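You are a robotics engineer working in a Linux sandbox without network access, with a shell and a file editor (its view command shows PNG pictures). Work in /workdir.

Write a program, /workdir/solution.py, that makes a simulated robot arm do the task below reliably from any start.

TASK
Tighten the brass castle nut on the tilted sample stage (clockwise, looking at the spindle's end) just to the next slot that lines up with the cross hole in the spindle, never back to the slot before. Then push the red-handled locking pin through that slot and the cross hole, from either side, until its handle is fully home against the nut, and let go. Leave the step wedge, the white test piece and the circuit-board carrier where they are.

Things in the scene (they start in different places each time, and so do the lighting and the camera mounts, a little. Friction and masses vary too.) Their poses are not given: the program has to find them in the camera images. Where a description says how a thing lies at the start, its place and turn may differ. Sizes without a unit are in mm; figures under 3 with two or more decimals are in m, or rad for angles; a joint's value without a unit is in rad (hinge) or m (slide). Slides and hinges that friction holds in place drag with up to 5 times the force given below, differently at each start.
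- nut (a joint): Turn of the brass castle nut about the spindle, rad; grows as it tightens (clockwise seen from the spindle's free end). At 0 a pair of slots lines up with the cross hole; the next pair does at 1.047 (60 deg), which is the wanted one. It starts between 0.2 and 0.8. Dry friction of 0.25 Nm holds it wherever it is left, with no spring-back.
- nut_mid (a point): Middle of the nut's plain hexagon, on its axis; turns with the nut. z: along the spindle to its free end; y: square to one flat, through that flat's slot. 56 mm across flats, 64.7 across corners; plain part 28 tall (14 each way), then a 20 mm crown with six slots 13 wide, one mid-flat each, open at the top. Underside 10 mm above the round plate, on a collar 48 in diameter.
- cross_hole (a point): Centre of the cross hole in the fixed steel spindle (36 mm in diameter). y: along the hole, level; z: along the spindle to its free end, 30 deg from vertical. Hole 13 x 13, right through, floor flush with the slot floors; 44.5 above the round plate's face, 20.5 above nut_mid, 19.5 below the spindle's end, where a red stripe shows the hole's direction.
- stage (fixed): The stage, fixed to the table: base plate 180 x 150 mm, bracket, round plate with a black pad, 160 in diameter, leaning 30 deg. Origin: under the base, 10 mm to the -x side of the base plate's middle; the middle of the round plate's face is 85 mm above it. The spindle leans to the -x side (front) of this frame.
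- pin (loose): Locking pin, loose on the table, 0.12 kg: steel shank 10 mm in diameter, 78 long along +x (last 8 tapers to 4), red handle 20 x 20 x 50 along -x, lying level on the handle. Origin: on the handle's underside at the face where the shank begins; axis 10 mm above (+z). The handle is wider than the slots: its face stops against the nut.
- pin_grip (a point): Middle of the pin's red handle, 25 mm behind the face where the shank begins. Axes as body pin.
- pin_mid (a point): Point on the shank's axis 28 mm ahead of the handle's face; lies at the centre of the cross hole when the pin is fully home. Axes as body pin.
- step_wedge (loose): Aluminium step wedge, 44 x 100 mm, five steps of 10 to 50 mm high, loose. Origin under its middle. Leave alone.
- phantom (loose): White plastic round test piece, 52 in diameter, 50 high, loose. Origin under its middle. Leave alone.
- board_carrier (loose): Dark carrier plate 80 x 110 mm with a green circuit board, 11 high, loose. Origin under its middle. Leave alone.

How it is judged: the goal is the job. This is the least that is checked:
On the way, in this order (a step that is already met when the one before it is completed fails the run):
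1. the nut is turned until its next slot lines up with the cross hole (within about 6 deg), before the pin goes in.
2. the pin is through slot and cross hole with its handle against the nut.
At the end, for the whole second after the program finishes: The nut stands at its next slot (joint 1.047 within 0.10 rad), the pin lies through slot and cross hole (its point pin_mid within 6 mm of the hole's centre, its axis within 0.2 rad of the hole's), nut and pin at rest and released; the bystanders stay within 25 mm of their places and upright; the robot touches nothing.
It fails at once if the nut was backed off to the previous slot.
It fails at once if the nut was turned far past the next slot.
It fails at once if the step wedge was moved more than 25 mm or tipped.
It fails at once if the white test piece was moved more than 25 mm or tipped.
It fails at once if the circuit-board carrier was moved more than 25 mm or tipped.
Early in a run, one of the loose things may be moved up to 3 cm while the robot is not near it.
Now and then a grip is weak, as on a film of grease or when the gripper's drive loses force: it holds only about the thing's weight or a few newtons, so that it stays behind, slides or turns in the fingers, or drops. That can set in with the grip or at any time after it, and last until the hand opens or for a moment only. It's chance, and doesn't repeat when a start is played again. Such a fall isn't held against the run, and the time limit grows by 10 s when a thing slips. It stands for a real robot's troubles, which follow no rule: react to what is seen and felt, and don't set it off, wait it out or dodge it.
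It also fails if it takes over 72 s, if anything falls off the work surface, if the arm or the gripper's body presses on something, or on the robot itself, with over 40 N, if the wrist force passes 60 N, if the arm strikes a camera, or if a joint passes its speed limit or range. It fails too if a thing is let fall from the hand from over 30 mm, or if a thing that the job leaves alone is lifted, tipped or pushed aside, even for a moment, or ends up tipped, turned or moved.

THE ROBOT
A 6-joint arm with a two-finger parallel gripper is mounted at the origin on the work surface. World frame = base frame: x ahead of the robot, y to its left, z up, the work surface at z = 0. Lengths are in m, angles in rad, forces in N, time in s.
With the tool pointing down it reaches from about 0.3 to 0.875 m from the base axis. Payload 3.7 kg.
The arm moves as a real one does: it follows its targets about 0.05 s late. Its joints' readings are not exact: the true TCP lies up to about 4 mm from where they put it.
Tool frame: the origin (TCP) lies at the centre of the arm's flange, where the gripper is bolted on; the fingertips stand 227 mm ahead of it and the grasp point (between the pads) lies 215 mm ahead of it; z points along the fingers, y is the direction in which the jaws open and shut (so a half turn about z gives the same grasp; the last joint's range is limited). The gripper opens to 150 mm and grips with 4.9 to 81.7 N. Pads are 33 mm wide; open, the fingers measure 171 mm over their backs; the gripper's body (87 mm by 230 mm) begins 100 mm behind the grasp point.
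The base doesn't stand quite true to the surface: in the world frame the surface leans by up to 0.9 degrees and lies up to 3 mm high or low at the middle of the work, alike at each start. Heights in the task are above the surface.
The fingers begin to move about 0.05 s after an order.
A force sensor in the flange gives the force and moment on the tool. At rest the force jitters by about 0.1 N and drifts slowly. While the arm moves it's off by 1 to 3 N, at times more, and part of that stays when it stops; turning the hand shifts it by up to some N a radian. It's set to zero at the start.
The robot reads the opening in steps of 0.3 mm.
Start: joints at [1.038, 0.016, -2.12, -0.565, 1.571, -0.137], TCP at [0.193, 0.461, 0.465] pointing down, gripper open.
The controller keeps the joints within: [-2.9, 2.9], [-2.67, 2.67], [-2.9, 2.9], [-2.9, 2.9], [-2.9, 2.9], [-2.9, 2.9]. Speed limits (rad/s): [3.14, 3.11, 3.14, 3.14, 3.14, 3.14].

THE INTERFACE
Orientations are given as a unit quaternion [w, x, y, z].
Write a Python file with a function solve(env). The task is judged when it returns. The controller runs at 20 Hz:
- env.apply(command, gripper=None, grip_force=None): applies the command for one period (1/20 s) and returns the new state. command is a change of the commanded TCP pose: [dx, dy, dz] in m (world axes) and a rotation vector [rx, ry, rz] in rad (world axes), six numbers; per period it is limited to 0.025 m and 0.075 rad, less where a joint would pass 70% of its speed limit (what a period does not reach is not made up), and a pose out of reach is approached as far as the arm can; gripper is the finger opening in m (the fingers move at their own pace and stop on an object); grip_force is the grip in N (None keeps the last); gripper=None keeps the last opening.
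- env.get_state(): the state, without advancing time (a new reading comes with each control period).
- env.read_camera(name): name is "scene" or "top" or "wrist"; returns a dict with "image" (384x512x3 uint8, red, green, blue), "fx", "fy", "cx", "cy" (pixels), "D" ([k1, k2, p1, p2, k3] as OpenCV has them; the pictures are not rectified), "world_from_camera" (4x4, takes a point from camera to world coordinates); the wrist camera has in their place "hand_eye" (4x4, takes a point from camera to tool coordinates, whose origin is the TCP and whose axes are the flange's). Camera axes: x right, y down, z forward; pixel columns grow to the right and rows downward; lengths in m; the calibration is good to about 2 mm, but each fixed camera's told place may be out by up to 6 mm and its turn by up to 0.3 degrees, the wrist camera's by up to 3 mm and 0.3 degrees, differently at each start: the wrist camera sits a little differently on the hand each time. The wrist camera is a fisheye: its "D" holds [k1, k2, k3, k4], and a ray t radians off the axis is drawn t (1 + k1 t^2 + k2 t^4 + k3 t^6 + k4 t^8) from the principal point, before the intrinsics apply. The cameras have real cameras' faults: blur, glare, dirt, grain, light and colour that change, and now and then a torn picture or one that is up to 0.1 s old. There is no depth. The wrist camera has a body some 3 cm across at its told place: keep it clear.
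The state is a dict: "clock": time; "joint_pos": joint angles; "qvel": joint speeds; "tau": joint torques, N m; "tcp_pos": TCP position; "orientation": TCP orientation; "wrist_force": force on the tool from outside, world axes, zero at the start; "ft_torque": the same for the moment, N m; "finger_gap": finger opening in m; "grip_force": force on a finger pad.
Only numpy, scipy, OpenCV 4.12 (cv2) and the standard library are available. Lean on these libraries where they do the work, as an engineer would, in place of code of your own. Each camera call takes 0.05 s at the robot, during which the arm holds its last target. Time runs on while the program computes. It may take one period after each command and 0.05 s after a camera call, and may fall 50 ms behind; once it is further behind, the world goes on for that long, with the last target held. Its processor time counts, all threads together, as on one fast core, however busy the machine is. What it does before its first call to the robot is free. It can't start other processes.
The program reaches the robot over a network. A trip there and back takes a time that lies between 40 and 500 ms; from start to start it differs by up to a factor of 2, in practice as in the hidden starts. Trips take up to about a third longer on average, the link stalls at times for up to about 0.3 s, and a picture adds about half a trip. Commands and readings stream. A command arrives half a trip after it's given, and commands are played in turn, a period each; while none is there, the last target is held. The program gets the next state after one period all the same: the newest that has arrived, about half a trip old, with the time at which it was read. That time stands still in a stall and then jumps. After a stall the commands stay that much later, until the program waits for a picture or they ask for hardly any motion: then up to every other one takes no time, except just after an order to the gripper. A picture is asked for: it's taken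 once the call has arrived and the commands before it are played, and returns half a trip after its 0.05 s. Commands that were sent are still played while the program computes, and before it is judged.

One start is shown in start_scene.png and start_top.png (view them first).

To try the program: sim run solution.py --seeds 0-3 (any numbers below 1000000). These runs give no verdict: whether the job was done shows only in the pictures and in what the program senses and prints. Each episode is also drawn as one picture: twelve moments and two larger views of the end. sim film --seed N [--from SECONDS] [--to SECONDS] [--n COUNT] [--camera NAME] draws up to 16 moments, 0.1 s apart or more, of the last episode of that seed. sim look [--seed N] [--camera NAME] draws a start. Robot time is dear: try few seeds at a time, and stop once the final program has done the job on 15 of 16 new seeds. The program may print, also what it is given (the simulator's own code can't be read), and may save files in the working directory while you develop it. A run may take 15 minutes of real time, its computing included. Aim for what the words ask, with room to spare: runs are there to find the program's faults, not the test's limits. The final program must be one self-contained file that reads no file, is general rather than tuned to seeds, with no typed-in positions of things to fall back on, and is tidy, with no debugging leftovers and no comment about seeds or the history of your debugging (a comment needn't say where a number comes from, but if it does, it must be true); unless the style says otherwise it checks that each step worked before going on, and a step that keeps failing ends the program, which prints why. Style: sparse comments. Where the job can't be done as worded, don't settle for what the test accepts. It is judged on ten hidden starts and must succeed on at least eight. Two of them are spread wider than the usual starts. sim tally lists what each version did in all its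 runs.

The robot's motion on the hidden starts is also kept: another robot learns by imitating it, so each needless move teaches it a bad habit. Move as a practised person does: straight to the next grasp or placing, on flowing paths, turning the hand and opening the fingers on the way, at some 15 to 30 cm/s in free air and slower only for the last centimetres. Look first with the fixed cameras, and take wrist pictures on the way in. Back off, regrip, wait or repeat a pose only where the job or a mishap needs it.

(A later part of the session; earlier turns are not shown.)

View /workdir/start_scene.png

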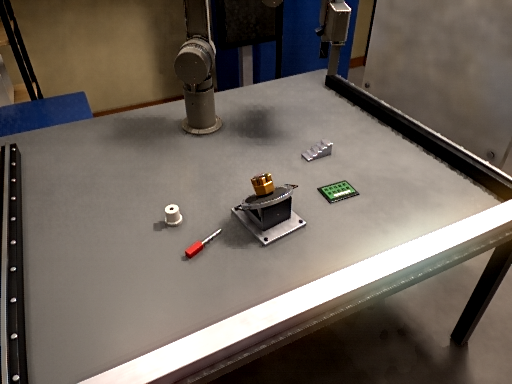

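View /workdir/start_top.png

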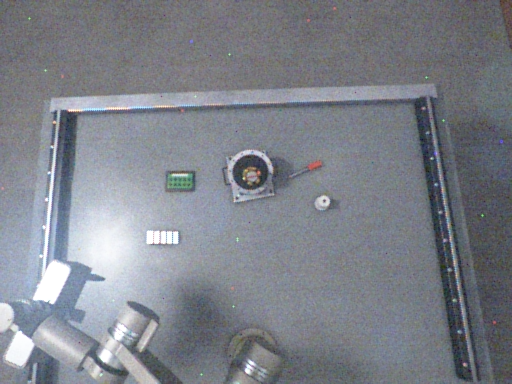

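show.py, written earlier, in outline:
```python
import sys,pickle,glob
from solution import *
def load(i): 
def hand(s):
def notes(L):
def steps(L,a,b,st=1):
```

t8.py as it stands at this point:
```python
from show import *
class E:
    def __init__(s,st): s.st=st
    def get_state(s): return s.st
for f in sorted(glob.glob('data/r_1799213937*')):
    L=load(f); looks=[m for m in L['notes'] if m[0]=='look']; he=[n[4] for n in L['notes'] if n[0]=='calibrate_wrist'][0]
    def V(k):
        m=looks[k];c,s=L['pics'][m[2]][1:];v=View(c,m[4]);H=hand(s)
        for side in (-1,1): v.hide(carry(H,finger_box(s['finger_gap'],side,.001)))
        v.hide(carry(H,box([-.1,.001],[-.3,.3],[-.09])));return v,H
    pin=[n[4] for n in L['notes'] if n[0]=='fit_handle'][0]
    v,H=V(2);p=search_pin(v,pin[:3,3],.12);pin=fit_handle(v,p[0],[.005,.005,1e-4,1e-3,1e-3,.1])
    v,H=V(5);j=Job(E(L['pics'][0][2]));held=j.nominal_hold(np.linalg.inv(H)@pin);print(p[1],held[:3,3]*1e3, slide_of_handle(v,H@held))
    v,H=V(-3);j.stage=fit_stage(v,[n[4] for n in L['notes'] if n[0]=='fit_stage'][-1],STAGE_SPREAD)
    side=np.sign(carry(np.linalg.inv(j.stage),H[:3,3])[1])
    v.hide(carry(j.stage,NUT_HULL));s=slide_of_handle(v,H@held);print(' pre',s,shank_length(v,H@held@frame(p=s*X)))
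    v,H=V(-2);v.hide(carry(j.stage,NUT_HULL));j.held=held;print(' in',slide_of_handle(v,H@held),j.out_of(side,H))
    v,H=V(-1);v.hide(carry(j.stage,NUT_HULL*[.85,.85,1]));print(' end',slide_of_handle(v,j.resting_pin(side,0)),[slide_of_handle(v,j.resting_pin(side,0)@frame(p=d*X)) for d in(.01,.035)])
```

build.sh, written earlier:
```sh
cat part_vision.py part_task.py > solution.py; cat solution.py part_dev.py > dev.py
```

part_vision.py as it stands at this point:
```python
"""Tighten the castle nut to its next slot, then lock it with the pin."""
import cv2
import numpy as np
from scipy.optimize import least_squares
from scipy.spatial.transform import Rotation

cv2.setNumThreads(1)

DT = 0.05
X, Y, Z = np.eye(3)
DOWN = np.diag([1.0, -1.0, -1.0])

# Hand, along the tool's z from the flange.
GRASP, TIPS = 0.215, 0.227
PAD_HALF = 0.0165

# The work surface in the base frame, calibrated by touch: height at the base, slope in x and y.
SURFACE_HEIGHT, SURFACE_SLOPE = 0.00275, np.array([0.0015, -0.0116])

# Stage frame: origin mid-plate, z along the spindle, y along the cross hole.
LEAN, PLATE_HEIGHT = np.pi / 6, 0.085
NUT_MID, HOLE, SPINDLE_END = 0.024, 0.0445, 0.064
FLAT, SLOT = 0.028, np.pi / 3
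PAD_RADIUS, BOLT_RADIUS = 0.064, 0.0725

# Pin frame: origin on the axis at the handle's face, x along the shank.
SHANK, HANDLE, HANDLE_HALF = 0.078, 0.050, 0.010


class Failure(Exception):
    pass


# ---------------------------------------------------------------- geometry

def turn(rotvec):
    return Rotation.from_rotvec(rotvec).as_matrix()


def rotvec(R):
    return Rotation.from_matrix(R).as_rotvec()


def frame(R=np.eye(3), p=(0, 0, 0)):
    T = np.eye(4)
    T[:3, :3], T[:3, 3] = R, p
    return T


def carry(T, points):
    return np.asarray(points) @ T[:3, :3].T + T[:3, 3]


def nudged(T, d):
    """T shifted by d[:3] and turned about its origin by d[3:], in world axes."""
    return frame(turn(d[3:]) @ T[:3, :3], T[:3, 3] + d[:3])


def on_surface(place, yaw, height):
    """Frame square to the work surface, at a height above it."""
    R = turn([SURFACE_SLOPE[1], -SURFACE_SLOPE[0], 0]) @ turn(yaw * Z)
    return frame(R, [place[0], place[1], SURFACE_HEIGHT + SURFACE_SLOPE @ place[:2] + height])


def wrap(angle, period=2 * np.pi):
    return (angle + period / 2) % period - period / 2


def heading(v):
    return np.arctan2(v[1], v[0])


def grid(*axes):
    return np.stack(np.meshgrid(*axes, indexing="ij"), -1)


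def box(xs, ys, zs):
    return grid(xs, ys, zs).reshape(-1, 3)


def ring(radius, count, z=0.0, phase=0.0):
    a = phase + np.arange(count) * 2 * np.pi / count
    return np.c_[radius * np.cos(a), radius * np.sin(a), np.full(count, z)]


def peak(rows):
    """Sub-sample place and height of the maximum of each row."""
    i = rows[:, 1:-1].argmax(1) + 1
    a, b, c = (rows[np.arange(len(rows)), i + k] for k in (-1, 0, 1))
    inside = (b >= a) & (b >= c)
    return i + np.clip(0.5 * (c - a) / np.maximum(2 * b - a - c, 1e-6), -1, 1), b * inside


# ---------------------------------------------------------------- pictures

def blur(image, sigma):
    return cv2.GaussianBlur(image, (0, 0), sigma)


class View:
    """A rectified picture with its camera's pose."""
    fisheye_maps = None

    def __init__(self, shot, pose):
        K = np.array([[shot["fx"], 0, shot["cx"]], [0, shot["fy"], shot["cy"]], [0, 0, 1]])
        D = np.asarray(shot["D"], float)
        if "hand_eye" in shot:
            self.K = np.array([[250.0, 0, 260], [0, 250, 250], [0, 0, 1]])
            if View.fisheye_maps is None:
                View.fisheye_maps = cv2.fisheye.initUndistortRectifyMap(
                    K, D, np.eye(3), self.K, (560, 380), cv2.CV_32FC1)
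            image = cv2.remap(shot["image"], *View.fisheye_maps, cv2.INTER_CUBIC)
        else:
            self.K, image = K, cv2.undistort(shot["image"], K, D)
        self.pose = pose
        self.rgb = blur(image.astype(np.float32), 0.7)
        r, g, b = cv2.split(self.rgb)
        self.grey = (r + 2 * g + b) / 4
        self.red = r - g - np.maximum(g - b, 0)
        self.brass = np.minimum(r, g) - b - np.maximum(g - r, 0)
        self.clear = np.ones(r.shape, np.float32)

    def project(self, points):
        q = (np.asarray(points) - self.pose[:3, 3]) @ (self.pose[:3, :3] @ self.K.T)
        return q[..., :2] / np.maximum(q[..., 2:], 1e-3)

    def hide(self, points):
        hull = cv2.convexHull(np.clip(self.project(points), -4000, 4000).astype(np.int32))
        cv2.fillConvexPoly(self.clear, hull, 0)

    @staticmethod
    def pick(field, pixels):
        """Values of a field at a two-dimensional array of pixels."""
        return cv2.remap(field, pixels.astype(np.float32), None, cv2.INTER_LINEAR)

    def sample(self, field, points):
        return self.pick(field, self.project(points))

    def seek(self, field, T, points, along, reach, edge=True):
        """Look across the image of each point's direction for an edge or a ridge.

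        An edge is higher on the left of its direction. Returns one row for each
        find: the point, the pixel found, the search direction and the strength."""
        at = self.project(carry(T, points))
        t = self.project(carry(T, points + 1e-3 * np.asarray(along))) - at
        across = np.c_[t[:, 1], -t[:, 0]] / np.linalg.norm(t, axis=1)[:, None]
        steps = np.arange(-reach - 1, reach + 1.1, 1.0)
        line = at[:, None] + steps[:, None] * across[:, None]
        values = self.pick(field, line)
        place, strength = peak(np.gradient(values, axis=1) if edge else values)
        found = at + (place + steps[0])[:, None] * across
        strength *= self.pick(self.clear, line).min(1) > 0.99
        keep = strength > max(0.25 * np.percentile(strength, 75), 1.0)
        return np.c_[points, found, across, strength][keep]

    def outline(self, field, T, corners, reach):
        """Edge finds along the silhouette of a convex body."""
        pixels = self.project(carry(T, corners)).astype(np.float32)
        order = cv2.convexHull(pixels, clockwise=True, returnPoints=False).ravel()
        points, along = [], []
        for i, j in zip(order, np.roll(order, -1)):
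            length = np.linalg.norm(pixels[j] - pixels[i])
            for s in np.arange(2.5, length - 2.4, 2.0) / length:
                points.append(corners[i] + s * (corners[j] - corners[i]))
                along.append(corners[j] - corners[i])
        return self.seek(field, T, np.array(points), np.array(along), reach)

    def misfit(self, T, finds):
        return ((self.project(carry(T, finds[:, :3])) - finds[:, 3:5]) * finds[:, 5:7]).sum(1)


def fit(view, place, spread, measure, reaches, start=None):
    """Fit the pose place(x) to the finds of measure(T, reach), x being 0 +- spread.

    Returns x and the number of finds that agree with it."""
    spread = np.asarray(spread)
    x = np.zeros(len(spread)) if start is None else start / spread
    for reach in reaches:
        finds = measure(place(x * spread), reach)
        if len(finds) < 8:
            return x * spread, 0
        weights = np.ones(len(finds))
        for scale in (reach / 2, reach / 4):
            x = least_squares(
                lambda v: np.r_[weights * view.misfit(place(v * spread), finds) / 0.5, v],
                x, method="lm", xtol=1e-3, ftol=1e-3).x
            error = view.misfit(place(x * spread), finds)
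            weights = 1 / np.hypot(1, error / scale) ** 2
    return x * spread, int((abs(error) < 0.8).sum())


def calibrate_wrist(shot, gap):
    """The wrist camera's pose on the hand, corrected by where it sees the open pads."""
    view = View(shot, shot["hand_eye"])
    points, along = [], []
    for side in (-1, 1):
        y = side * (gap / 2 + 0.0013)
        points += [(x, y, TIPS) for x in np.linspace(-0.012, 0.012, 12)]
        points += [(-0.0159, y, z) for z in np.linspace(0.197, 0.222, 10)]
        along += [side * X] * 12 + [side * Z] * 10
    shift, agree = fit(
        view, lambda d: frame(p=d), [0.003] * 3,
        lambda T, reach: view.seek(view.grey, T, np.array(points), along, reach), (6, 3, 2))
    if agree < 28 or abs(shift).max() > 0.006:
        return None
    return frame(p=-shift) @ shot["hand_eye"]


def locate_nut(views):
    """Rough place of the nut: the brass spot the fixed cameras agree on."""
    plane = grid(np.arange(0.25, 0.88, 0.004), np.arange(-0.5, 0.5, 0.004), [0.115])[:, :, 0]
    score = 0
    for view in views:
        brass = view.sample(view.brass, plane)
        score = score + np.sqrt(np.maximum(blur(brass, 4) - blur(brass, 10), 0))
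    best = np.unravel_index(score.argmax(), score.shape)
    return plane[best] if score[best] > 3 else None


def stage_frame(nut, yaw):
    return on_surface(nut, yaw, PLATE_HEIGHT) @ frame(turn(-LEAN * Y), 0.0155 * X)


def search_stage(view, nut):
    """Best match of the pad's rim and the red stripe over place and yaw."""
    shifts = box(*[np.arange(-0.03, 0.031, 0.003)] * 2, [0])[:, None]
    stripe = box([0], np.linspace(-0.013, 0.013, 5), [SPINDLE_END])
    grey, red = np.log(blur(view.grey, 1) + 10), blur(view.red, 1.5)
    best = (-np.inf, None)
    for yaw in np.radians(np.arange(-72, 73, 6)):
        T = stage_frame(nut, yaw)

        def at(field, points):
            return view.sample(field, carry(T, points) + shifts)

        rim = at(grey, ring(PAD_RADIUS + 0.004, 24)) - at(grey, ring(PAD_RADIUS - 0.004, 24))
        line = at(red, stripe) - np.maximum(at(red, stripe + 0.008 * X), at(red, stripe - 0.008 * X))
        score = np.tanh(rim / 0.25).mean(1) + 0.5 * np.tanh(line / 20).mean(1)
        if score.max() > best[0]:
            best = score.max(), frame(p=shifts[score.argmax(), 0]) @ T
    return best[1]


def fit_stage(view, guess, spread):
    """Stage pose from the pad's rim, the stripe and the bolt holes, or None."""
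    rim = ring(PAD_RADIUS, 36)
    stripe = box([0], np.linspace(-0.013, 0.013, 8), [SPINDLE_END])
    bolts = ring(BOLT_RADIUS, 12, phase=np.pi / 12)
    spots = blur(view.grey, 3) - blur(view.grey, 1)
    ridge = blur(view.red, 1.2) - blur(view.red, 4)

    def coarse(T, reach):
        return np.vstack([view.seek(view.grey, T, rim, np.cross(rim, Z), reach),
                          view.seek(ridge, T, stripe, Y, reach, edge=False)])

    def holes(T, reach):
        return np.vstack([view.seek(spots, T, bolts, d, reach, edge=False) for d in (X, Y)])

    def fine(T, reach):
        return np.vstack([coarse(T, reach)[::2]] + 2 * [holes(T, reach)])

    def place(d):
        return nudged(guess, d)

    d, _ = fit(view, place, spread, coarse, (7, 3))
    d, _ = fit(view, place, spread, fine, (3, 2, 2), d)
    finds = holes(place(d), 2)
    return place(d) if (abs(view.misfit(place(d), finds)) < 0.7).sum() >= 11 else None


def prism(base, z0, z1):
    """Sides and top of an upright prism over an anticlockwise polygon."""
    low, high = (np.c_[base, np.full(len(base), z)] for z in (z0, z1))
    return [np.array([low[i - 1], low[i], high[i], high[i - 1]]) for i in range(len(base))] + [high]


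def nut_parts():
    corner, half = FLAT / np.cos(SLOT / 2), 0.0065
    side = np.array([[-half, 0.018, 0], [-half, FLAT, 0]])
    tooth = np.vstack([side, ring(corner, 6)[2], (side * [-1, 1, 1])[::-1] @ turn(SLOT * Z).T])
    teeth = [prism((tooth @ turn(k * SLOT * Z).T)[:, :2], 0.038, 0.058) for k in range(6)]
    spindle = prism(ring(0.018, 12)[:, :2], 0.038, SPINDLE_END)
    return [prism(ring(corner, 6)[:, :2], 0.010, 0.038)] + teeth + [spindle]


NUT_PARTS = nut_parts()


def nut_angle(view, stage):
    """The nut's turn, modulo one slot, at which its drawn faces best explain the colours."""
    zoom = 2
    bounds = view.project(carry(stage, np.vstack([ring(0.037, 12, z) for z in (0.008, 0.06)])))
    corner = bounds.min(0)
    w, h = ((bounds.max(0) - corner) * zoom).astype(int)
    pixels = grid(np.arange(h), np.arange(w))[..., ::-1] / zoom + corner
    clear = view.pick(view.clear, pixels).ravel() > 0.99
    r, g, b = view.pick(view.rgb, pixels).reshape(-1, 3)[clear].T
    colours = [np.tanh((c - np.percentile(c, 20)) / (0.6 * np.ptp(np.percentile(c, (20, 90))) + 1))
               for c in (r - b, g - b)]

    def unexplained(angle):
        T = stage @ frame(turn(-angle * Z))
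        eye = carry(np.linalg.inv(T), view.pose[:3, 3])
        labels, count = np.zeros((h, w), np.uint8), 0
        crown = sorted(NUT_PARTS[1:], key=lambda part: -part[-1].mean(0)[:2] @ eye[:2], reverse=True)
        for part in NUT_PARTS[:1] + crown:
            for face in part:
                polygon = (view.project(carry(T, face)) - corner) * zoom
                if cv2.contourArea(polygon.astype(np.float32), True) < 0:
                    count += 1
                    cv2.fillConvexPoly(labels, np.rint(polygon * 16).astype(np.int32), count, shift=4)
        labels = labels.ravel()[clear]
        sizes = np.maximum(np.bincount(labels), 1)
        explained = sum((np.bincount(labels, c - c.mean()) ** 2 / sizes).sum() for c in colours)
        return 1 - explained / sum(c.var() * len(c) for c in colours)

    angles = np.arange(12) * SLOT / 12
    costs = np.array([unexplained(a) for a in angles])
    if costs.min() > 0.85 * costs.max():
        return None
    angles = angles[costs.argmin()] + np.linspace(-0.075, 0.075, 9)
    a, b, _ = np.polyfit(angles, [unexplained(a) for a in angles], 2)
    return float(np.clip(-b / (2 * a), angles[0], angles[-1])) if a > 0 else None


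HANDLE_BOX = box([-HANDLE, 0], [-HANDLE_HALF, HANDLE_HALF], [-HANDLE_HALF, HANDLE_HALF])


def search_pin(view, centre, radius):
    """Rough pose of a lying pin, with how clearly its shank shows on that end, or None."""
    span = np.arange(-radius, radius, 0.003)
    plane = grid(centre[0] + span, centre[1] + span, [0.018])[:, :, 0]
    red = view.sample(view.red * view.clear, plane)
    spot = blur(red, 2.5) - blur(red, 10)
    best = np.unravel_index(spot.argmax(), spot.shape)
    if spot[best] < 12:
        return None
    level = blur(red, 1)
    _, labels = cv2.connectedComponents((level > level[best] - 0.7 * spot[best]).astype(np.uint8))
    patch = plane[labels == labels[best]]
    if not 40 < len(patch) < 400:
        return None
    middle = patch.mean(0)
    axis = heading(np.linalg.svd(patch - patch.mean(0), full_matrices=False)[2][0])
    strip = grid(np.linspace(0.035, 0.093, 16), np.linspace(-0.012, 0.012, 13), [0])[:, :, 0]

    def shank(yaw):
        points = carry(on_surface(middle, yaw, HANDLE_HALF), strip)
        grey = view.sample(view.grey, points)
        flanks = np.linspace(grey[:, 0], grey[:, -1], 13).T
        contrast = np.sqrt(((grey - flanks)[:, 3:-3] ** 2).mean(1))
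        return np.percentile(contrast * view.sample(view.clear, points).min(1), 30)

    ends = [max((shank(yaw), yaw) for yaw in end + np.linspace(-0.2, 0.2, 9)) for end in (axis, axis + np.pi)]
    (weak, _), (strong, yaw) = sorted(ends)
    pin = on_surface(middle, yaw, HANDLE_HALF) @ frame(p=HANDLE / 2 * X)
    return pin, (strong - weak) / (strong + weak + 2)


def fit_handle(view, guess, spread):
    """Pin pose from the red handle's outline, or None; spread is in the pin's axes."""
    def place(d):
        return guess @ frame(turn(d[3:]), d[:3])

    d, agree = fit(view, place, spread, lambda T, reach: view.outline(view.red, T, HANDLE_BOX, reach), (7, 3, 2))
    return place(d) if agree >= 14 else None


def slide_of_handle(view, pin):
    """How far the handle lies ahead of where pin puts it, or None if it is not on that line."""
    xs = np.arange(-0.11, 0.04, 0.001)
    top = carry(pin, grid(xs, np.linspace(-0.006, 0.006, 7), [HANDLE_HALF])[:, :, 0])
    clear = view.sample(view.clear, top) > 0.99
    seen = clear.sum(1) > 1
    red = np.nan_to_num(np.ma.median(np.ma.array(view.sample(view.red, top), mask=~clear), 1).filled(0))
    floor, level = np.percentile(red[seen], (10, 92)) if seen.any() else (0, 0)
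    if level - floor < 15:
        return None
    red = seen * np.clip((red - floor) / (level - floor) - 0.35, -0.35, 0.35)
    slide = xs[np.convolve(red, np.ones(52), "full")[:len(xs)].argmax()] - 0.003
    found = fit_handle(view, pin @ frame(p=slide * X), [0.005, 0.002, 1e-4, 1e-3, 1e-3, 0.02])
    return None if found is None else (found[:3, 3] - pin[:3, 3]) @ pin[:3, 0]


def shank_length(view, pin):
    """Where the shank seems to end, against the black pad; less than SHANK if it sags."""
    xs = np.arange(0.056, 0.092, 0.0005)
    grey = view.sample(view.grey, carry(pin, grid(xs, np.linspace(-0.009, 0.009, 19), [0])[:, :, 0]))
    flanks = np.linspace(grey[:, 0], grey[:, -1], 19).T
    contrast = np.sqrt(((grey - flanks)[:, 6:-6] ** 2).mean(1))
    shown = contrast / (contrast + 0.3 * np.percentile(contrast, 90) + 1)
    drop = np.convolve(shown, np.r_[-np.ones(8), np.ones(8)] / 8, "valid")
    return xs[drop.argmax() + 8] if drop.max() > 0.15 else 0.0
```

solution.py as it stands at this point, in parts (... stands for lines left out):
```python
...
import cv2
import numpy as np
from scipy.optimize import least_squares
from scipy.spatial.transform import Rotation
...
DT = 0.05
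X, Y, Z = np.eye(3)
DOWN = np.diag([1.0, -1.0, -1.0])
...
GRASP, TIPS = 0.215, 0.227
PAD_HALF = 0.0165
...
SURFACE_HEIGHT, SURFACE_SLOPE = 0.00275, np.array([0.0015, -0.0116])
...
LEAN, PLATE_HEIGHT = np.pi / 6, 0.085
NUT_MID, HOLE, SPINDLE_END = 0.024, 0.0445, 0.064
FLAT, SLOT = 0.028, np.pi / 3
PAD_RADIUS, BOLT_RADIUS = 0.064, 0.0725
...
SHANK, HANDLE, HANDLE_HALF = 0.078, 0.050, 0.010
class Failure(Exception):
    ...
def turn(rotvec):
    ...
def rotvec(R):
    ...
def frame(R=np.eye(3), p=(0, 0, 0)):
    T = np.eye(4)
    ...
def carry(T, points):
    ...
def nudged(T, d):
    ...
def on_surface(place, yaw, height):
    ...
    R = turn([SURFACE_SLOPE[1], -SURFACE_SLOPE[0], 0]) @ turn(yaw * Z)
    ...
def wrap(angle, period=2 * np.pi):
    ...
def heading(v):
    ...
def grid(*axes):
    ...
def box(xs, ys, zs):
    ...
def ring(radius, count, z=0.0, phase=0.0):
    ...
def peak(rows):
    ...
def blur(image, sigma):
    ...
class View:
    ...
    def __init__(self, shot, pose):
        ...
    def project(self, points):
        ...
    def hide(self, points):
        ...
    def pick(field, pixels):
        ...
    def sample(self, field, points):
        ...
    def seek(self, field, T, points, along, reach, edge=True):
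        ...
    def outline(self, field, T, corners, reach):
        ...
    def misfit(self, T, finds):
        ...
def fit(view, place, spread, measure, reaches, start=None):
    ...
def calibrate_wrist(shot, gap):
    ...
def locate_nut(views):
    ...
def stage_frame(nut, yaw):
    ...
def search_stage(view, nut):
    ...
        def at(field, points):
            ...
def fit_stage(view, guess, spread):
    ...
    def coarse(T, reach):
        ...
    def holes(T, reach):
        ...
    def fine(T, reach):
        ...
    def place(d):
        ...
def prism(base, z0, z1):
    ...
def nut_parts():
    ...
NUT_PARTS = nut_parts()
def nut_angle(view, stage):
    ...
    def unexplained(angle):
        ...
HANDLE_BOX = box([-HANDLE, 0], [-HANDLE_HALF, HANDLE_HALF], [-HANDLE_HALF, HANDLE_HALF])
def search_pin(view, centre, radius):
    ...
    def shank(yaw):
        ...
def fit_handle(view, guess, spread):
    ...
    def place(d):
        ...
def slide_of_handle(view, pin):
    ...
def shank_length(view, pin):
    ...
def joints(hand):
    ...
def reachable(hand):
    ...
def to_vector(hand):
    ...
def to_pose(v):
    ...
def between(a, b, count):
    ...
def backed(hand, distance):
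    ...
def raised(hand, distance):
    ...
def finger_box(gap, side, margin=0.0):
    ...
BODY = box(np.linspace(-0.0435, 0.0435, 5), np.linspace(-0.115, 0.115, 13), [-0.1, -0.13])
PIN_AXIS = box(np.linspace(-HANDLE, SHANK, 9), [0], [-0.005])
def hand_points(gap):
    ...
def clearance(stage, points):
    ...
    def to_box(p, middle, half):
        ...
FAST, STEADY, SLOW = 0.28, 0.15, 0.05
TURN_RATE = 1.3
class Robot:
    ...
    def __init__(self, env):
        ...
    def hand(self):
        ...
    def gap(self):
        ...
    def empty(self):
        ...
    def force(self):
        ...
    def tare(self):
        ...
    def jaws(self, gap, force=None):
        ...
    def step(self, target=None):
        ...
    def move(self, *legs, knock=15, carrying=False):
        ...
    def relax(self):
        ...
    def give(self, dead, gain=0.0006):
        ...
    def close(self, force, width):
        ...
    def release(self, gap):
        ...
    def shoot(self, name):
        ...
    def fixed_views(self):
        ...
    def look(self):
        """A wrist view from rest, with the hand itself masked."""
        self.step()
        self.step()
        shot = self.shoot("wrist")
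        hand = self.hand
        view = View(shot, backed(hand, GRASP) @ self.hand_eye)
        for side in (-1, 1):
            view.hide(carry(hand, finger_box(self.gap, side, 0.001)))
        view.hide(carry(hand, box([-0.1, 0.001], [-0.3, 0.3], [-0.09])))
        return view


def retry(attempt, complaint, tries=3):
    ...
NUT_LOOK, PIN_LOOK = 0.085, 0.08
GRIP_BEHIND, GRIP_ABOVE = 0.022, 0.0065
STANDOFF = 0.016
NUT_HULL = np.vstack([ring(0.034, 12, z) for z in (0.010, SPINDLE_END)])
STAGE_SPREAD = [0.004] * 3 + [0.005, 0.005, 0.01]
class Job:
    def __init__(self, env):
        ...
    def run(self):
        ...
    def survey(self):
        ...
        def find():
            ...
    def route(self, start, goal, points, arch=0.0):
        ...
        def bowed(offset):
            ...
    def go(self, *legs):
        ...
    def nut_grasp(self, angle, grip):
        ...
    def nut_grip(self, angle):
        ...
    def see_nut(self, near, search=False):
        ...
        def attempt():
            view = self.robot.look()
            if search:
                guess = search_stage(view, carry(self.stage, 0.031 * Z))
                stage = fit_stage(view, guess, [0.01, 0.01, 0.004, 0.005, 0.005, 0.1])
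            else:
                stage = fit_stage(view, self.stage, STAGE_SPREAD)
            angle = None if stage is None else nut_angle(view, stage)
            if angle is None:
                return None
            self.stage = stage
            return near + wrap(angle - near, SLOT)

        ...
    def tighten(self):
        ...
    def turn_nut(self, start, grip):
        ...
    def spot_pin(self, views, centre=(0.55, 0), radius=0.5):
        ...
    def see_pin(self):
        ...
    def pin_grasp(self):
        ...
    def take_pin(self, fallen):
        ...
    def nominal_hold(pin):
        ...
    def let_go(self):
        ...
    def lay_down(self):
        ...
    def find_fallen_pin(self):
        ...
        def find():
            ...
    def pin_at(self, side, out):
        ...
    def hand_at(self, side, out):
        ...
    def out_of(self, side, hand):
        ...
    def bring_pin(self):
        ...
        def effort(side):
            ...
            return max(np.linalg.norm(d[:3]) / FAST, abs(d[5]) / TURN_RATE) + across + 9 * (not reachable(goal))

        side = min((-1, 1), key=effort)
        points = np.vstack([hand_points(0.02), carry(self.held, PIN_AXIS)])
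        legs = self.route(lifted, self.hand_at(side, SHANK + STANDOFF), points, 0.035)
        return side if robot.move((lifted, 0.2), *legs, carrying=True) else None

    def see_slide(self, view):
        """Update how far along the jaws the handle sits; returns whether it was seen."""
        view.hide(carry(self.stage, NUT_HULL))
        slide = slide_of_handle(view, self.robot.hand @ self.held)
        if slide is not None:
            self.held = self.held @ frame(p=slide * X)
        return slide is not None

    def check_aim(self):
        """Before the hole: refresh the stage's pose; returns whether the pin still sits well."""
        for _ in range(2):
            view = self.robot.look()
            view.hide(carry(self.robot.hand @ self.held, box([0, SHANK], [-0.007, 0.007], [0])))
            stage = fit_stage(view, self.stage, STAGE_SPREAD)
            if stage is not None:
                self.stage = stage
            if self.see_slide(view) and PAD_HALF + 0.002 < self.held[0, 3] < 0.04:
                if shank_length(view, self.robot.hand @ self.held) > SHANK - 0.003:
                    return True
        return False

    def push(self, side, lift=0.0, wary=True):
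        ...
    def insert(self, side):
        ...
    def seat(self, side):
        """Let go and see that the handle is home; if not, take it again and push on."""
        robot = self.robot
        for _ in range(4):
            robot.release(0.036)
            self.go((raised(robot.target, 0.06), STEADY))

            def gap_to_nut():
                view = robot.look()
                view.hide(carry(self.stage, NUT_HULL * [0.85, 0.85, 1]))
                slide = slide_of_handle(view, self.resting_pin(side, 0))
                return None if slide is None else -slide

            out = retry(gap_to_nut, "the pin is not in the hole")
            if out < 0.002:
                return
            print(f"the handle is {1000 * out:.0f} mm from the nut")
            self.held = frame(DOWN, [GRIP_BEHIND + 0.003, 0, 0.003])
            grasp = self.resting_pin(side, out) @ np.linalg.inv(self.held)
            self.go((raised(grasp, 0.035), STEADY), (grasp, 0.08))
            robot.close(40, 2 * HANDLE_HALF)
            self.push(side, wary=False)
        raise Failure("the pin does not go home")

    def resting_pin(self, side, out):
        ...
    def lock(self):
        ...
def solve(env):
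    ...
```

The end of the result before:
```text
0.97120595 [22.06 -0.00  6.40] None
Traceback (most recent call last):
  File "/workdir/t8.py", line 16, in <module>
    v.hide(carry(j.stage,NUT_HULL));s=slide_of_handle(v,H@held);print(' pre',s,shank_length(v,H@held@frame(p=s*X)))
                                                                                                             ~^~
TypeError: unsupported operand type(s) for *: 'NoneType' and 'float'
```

```bash
cd /workdir; cat > t9.py <<'E'
from show import *
rows=[]
for f in sorted(glob.glob('data/r_1799213937*')):
    L=load(f); looks=[m for m in L['notes'] if m[0]=='look'];S=[n[4] for n in L['notes'] if n[0]=='fit_stage'][-1];ims=[]
    for k in (5,-3,-2,-1):
        m=looks[k];c,s=L['pics'][m[2]][1:];v=View(c,m[4]);H=hand(s)
        for side in (-1,1): v.hide(carry(H,finger_box(s['finger_gap'],side,.001)))
        v.hide(carry(H,box([-.1,.001],[-.3,.3],[-.09])));v.hide(carry(S,NUT_HULL*[.85,.85,1]))
        im=v.rgb.copy();im[...,1]+=(1-v.clear)*50
        ims.append(cv2.resize(im[230:350,245:325].clip(0,255).astype(np.uint8),None,fx=3,fy=3))
        ims.append(cv2.resize(np.dstack([v.red*2+40]*3)[230:350,245:325].clip(0,255).astype(np.uint8),None,fx=3,fy=3))
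    rows.append(np.hstack(ims))
cv2.imwrite('pics/a.png',np.vstack(rows)[...,::-1])
E
python3 t9.py
```

View /workdir/pics/a.png

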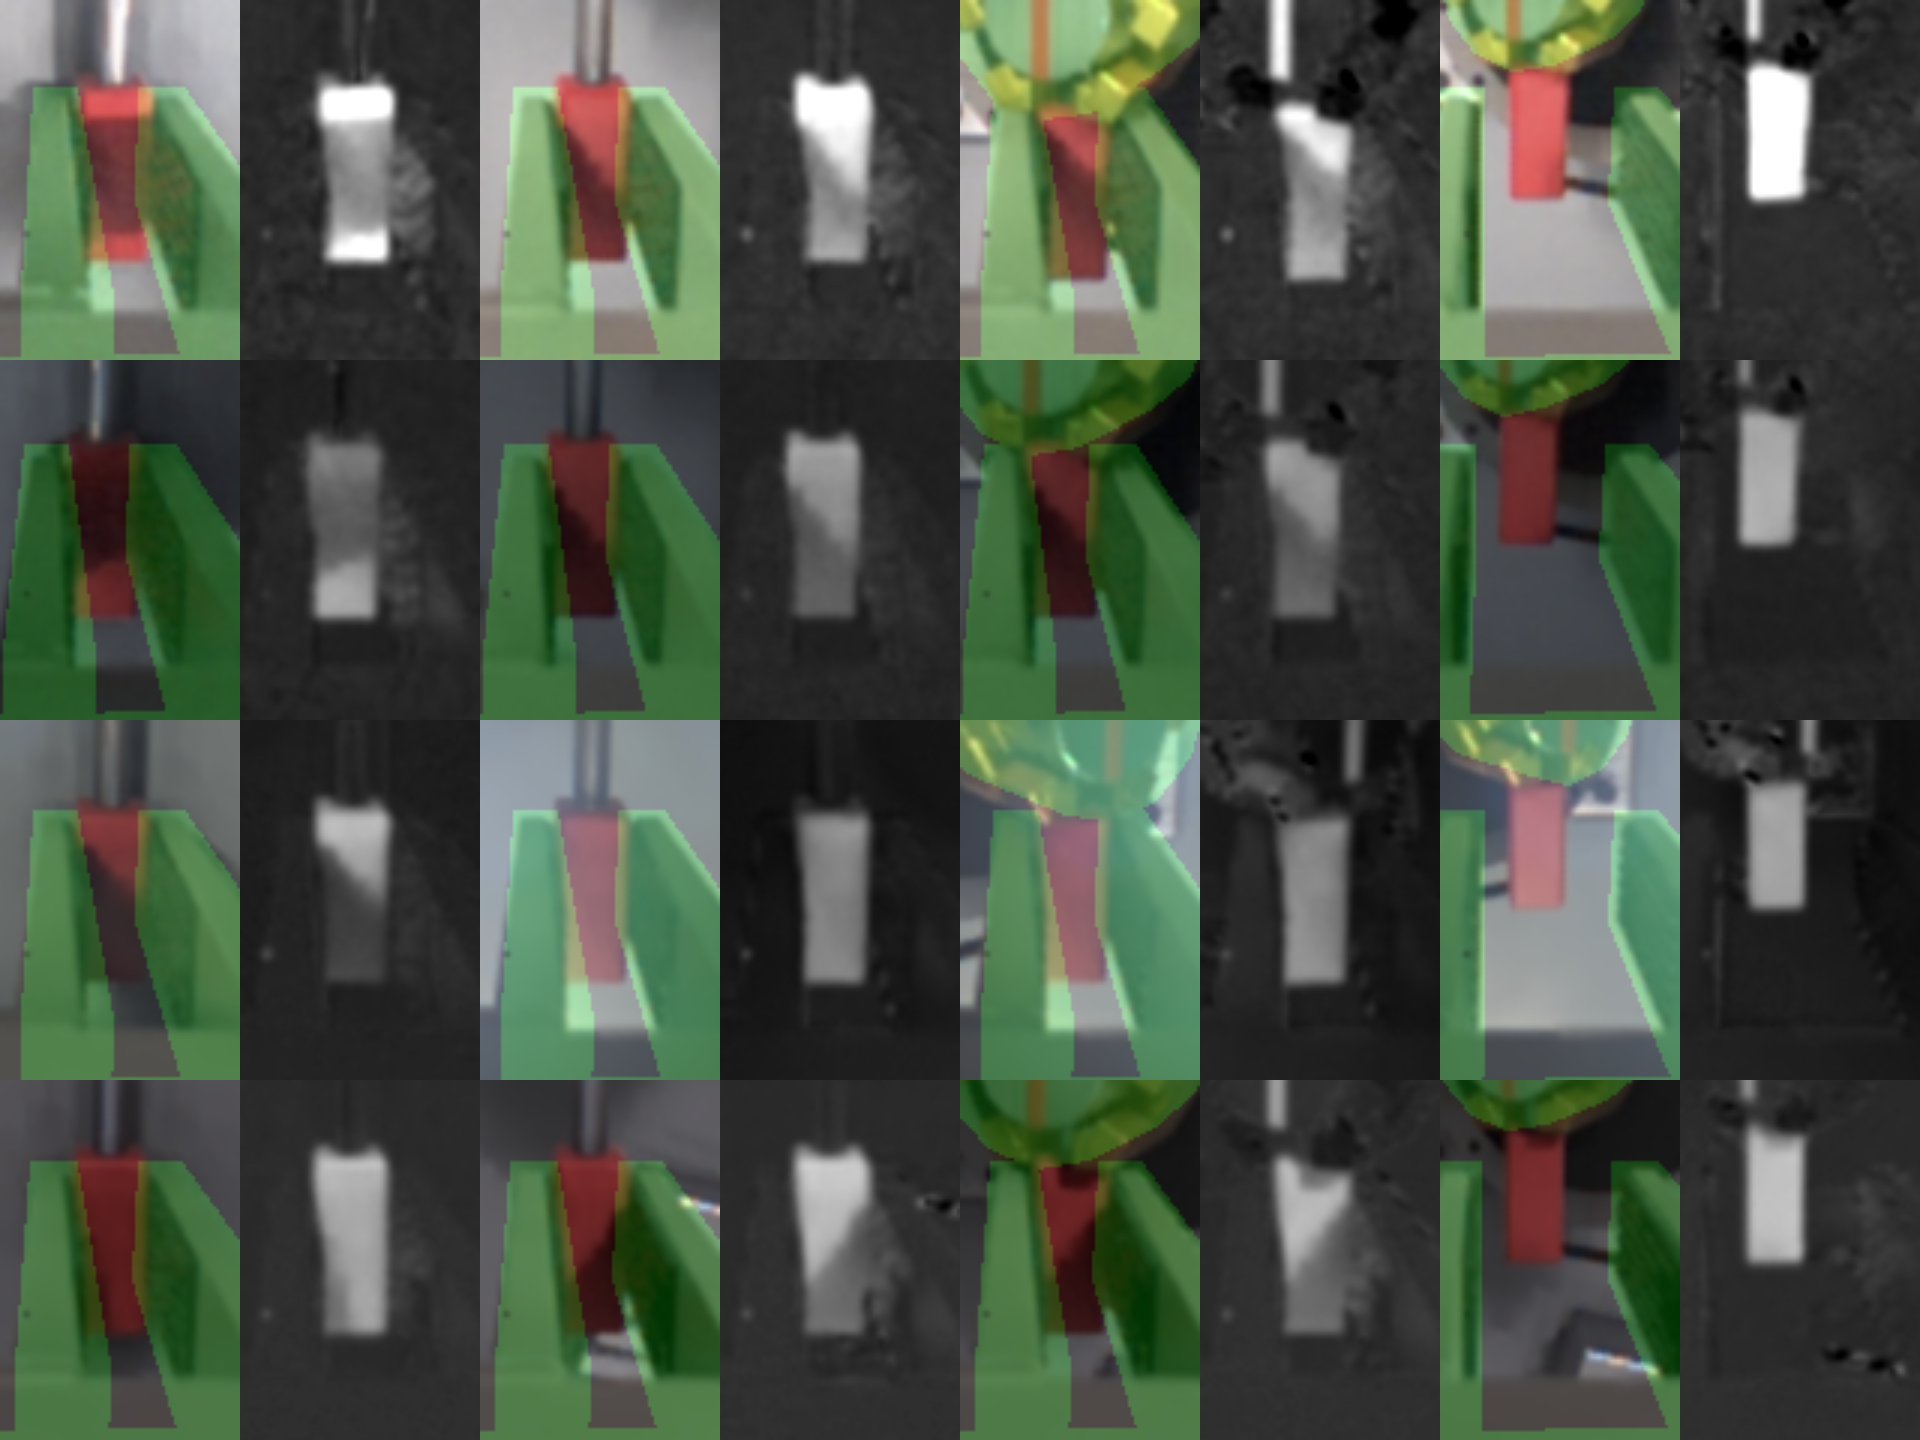

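```bash
cd /workdir; python3 - <<'E'
s=open('part_vision.py').read()
a=s.index("def slide_of_handle");b=s.index("def shank_length")
s=s[:a]+'''def slide_of_handle(view, pin):
    """How far the handle lies ahead of where pin puts it, or None if it is not on that line."""
    xs = np.arange(-0.13, 0.03, 0.0005)
    top = carry(pin, grid(xs, np.linspace(-0.005, 0.005, 7), [HANDLE_HALF])[:, :, 0])
    clear = view.sample(view.clear, top) > 0.99
    seen = clear.any(1)
    red, grey = ((view.sample(f, top) * clear).sum(1) / np.maximum(clear.sum(1), 1) for f in (view.red, view.grey))
    tint = (red - np.median(view.red / (view.grey + 25)) * (grey + 25)) / (grey + 25)
    runs, count = ndimage.label(seen & (tint > 0.11))
    if not count:
        return None
    run = np.flatnonzero(runs == np.bincount(runs)[1:].argmax() + 1)
    if not 20 < len(run) < 125:
        return None
    for end, sign, nominal in ((run[0], 1, -HANDLE), (run[-1], -1, 0.0)):
        near = slice(end - 7, end + 8)
        if seen[near].sum() == 15:
            return xs[end] + 0.0005 * ((sign * np.gradient(red[near])).argmax() - 7) - nominal
    return None


'''+s[b:]
s=s.replace("from scipy.optimize","from scipy import ndimage\nfrom scipy.optimize")
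s=s.replace("tint = (red - np.median(view.red / (view.grey + 25)) * (grey + 25)) / (grey + 25)","tint = red / (grey + 25) - np.median((view.red / (view.grey + 25))[::4, ::4])")
open('part_vision.py','w').write(s)
E
sed -i 's/box(\[-0.1, 0.001\], \[-0.3, 0.3\], \[-0.09\])/box([-0.1, 0.017], [-0.3, 0.3], [-0.1])/' part_task.py; sed -i 's/box(\[-.1,.001\],\[-.3,.3\],\[-.09\])/box([-.1,.017],[-.3,.3],[-.1])/' t8.py; sh build.sh; python3 t8.py
```

```text
0.97120595 [22.06 -0.00  6.40] 0.0010000000000000703
 pre 0.0005000000000000698 0.07800000000000001
 in -0.004499999999999935 -0.005804167932154648
 end -0.0004999999999999311 [np.float64(-0.01049999999999994), np.float64(-0.03549999999999996)]
0.85669076 [21.95 -0.00  6.91] 0.0010000000000000703
 pre 0.0015000000000000707 0.07700000000000001
 in 0.0015000000000000707 -3.0901407833575784e-05
 end -0.0009999999999999315 [np.float64(-0.01099999999999994), np.float64(-0.03599999999999996)]
0.91413516 [21.90  0.00  7.14] 0.0005000000000000698
 pre 6.938893903907228e-17 0.07800000000000001
 in 6.938893903907228e-17 -0.0003783184945775932
 end 0.0010000000000000703 [np.float64(-0.008999999999999939), np.float64(-0.03399999999999996)]
0.8650945 [22.12 -0.00  6.88] 0.0010000000000000703
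 pre 0.0010000000000000703 0.07850000000000001
 in 0.0010000000000000703 0.00045598947317831637
 end -0.0004999999999999311 [np.float64(-0.01049999999999994), np.float64(-0.03549999999999996)]
```

```bash
cd /workdir; python3 - <<'E'
s=open('part_vision.py').read()
s=s.replace("((run[0], 1, -HANDLE), (run[-1], -1, 0.0)):","((run[0], 1, BEVEL - HANDLE), (run[-1], -1, -BEVEL)):")
s=s.replace("HANDLE_HALF = 0.078, 0.050, 0.010\n","HANDLE_HALF = 0.078, 0.050, 0.010\nBEVEL = 0.0007  # the handle's ends show this much short\n")
open('part_vision.py','w').write(s)
s=open('part_task.py').read()
s=s.replace("""                view.hide(carry(self.stage, NUT_HULL * [0.85, 0.85, 1]))
""","""                self.refit_stage(view)
                view.hide(carry(self.stage, NUT_HULL * [0.85, 0.85, 1]))
""")
s=s.replace("""            stage = fit_stage(view, self.stage, STAGE_SPREAD)
            if stage is not None:
                self.stage = stage
            if self.see_slide""","""            self.refit_stage(view)
            if self.see_slide""")
s=s.replace('''    def see_slide(''','''    def refit_stage(self, view):
        stage = fit_stage(view, self.stage, STAGE_SPREAD)
        if stage is not None:
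            self.stage = stage

    def see_slide(''')
s=s.replace("""            if out < 0.002:
                return
""","""            if out < 0.0025:
                return
""")
open('part_task.py','w').write(s)
E
sh build.sh
cat > sum.py <<'E'
from show import *
n=int(sys.argv[1]);rows=[]
for i in range(-n,0):
    L=load(i);N=L['notes'];g=lambda k:[m[4] for m in N if m[0]==k]
    f=lambda v,s=1:[None if x is None else round(float(x)*s,3 if s==1 else 1) for x in v]
    S=[T for T in g('fit_stage') if T is not None]
    print(sorted(glob.glob('data/r_*'))[i][-9:],'T %.1f'%L['steps'][-1][0]['clock'],'stage',S and S[0][:2,3].round(2),'yaw %.2f'%heading(S[0][:,0]),'dz',[round((T[2,3]-on_surface(T[:3,3],0,.085)[2,3])*1e3,1).item() for T in S],'miss',len(g('fit_stage'))-len(S),'nut',f(g('nut_angle')),'grip',np.array(g('nut_grip')[-1]),'slide',f(g('slide_of_handle'),1e3),'shank',f(g('shank_length'),1e3),'push',[bool(b) for b in g('push')],'side',g('bring_pin'))
    st=L['steps'];Q=np.array([s['joint_pos'] for s,_,_ in st])
    for m in N:
        if m[0]=='push':
            a=[x for x in st[:m[3]] if x[0]['clock']>=m[1]];R=hand(a[0][0])[:3,:3];F=np.array([(x[0]['wrist_force']-a[0][0]['wrist_force'])@R for x in a])
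            k=max(len(F)-16,1);print('     push %.1fs'%(a[-1][0]['clock']-m[1]),'Fmin',F[:k].min(0),'Fmax',F[:k].max(0),'end',F[:,0].min().round(1))
    print('     q3 %.2f q6 %.2f'%(Q[:,2].min(),abs(Q[:,5]).max()),'pingrasp',[(to_vector(p[0])[[0,1,3,4,5]],round(p[1],3).item()) for p in g('pin_grasp')[1:2]],'lag %.1f'%np.max([np.linalg.norm(hand(st[m[3]-1][0])[:3,3]-st[m[3]-1][1][:3,3])*1e3 for m in N if m[0]=='look']))
    rows.append(cv2.resize(L['pics'][-1][1]['image'][105:245,205:325],None,fx=4,fy=4,interpolation=cv2.INTER_CUBIC))
rows+=[rows[0]*0]*(-len(rows)%4)
cv2.imwrite('pics/a.png',np.vstack([np.hstack(rows[i:i+4]) for i in range(0,len(rows),4)])[...,::-1])
E
sim run dev.py --seeds 4-7 | grep -v drawn; python3 sum.py 4
```

View /workdir/pics/a.png

```text
seed 4: ran (20.93 s, 0.18 s of it while the program computed)
  peaks (forces smoothed over 0.04 s; joint_speed as a share of its limit): {'wrist_N': 9.11, 'joint_speed': 0.39}
  printed:
    /workdir/data/r_1799214275_12934.pkl
seed 5: ran (20.16 s, 0.17 s of it while the program computed)
  peaks (forces smoothed over 0.04 s; joint_speed as a share of its limit): {'wrist_N': 10.85, 'joint_speed': 0.4}
  printed:
    /workdir/data/r_1799214275_12939.pkl
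seed 6: ran (21.3 s, 0.17 s of it while the program computed)
  peaks (forces smoothed over 0.04 s; joint_speed as a share of its limit): {'wrist_N': 13.03, 'joint_speed': 0.4}
  printed:
    /workdir/data/r_1799214275_12936.pkl
seed 7: ran (20.97 s, 0.23 s of it while the program computed)
  peaks (forces smoothed over 0.04 s; joint_speed as a share of its limit): {'wrist_N': 9.78, 'joint_speed': 0.33}
  printed:
    /workdir/data/r_1799214275_12942.pkl
4 run
12934.pkl T 19.4 stage [0.61 0.04] yaw -0.25 dz [-2.0, -2.3, -0.4, -0.9] miss 0 nut [0.602, -0.009] grip [0.00 1.05] slide [0.3, -1.2] shank [77.5] push [True] side [-1]
     push 3.2s Fmin [-1.24 -1.36 -0.89] Fmax [0.35 0.70 1.26] end -9.5
     q3 -2.62 q6 1.61 pingrasp [(array([ 0.58,  0.20, -0.01, -0.00,  1.02]), 0.038)] lag 1.4
12936.pkl T 19.8 stage [0.56 0.07] yaw -0.07 dz [-1.9, -2.2, -1.1, -0.9] miss 0 nut [0.277, -0.005] grip [0.00 1.05] slide [1.3, 0.3] shank [77.5] push [True] side [-1]
     push 3.3s Fmin [-1.54 -0.95 -0.46] Fmax [1.12 1.02 0.88] end -11.7
     q3 -2.70 q6 1.74 pingrasp [(array([ 0.48,  0.24, -0.01, -0.00,  1.94]), 0.038)] lag 1.6
12939.pkl T 18.7 stage [ 0.64 -0.08] yaw -0.13 dz [-0.9, -0.9, -1.0, -0.1] miss 0 nut [0.369, -0.003] grip [0.00 1.05] slide [0.8, -0.2] shank [79.0] push [True] side [-1]
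     push 3.2s Fmin [-1.30 -0.91 -1.51] Fmax [0.35 0.55 0.80] end -9.9
     q3 -2.62 q6 1.89 pingrasp [(array([ 0.46, -0.17, -0.01, -0.00,  0.01]), 0.038)] lag 0.8
12942.pkl T 19.4 stage [0.61 0.11] yaw -0.16 dz [-0.7, -0.8, -0.8, -0.3] miss 0 nut [0.296, -0.0] grip [0.00 1.05] slide [0.8, -0.2] shank [78.0] push [True] side [-1]
     push 3.2s Fmin [-0.78 -1.24 -0.71] Fmax [0.97 0.44 0.59] end -8.8
     q3 -2.52 q6 1.56 pingrasp [(array([ 0.49, -0.24, -0.01, -0.00, -0.64]), 0.038)] lag 1.9
```

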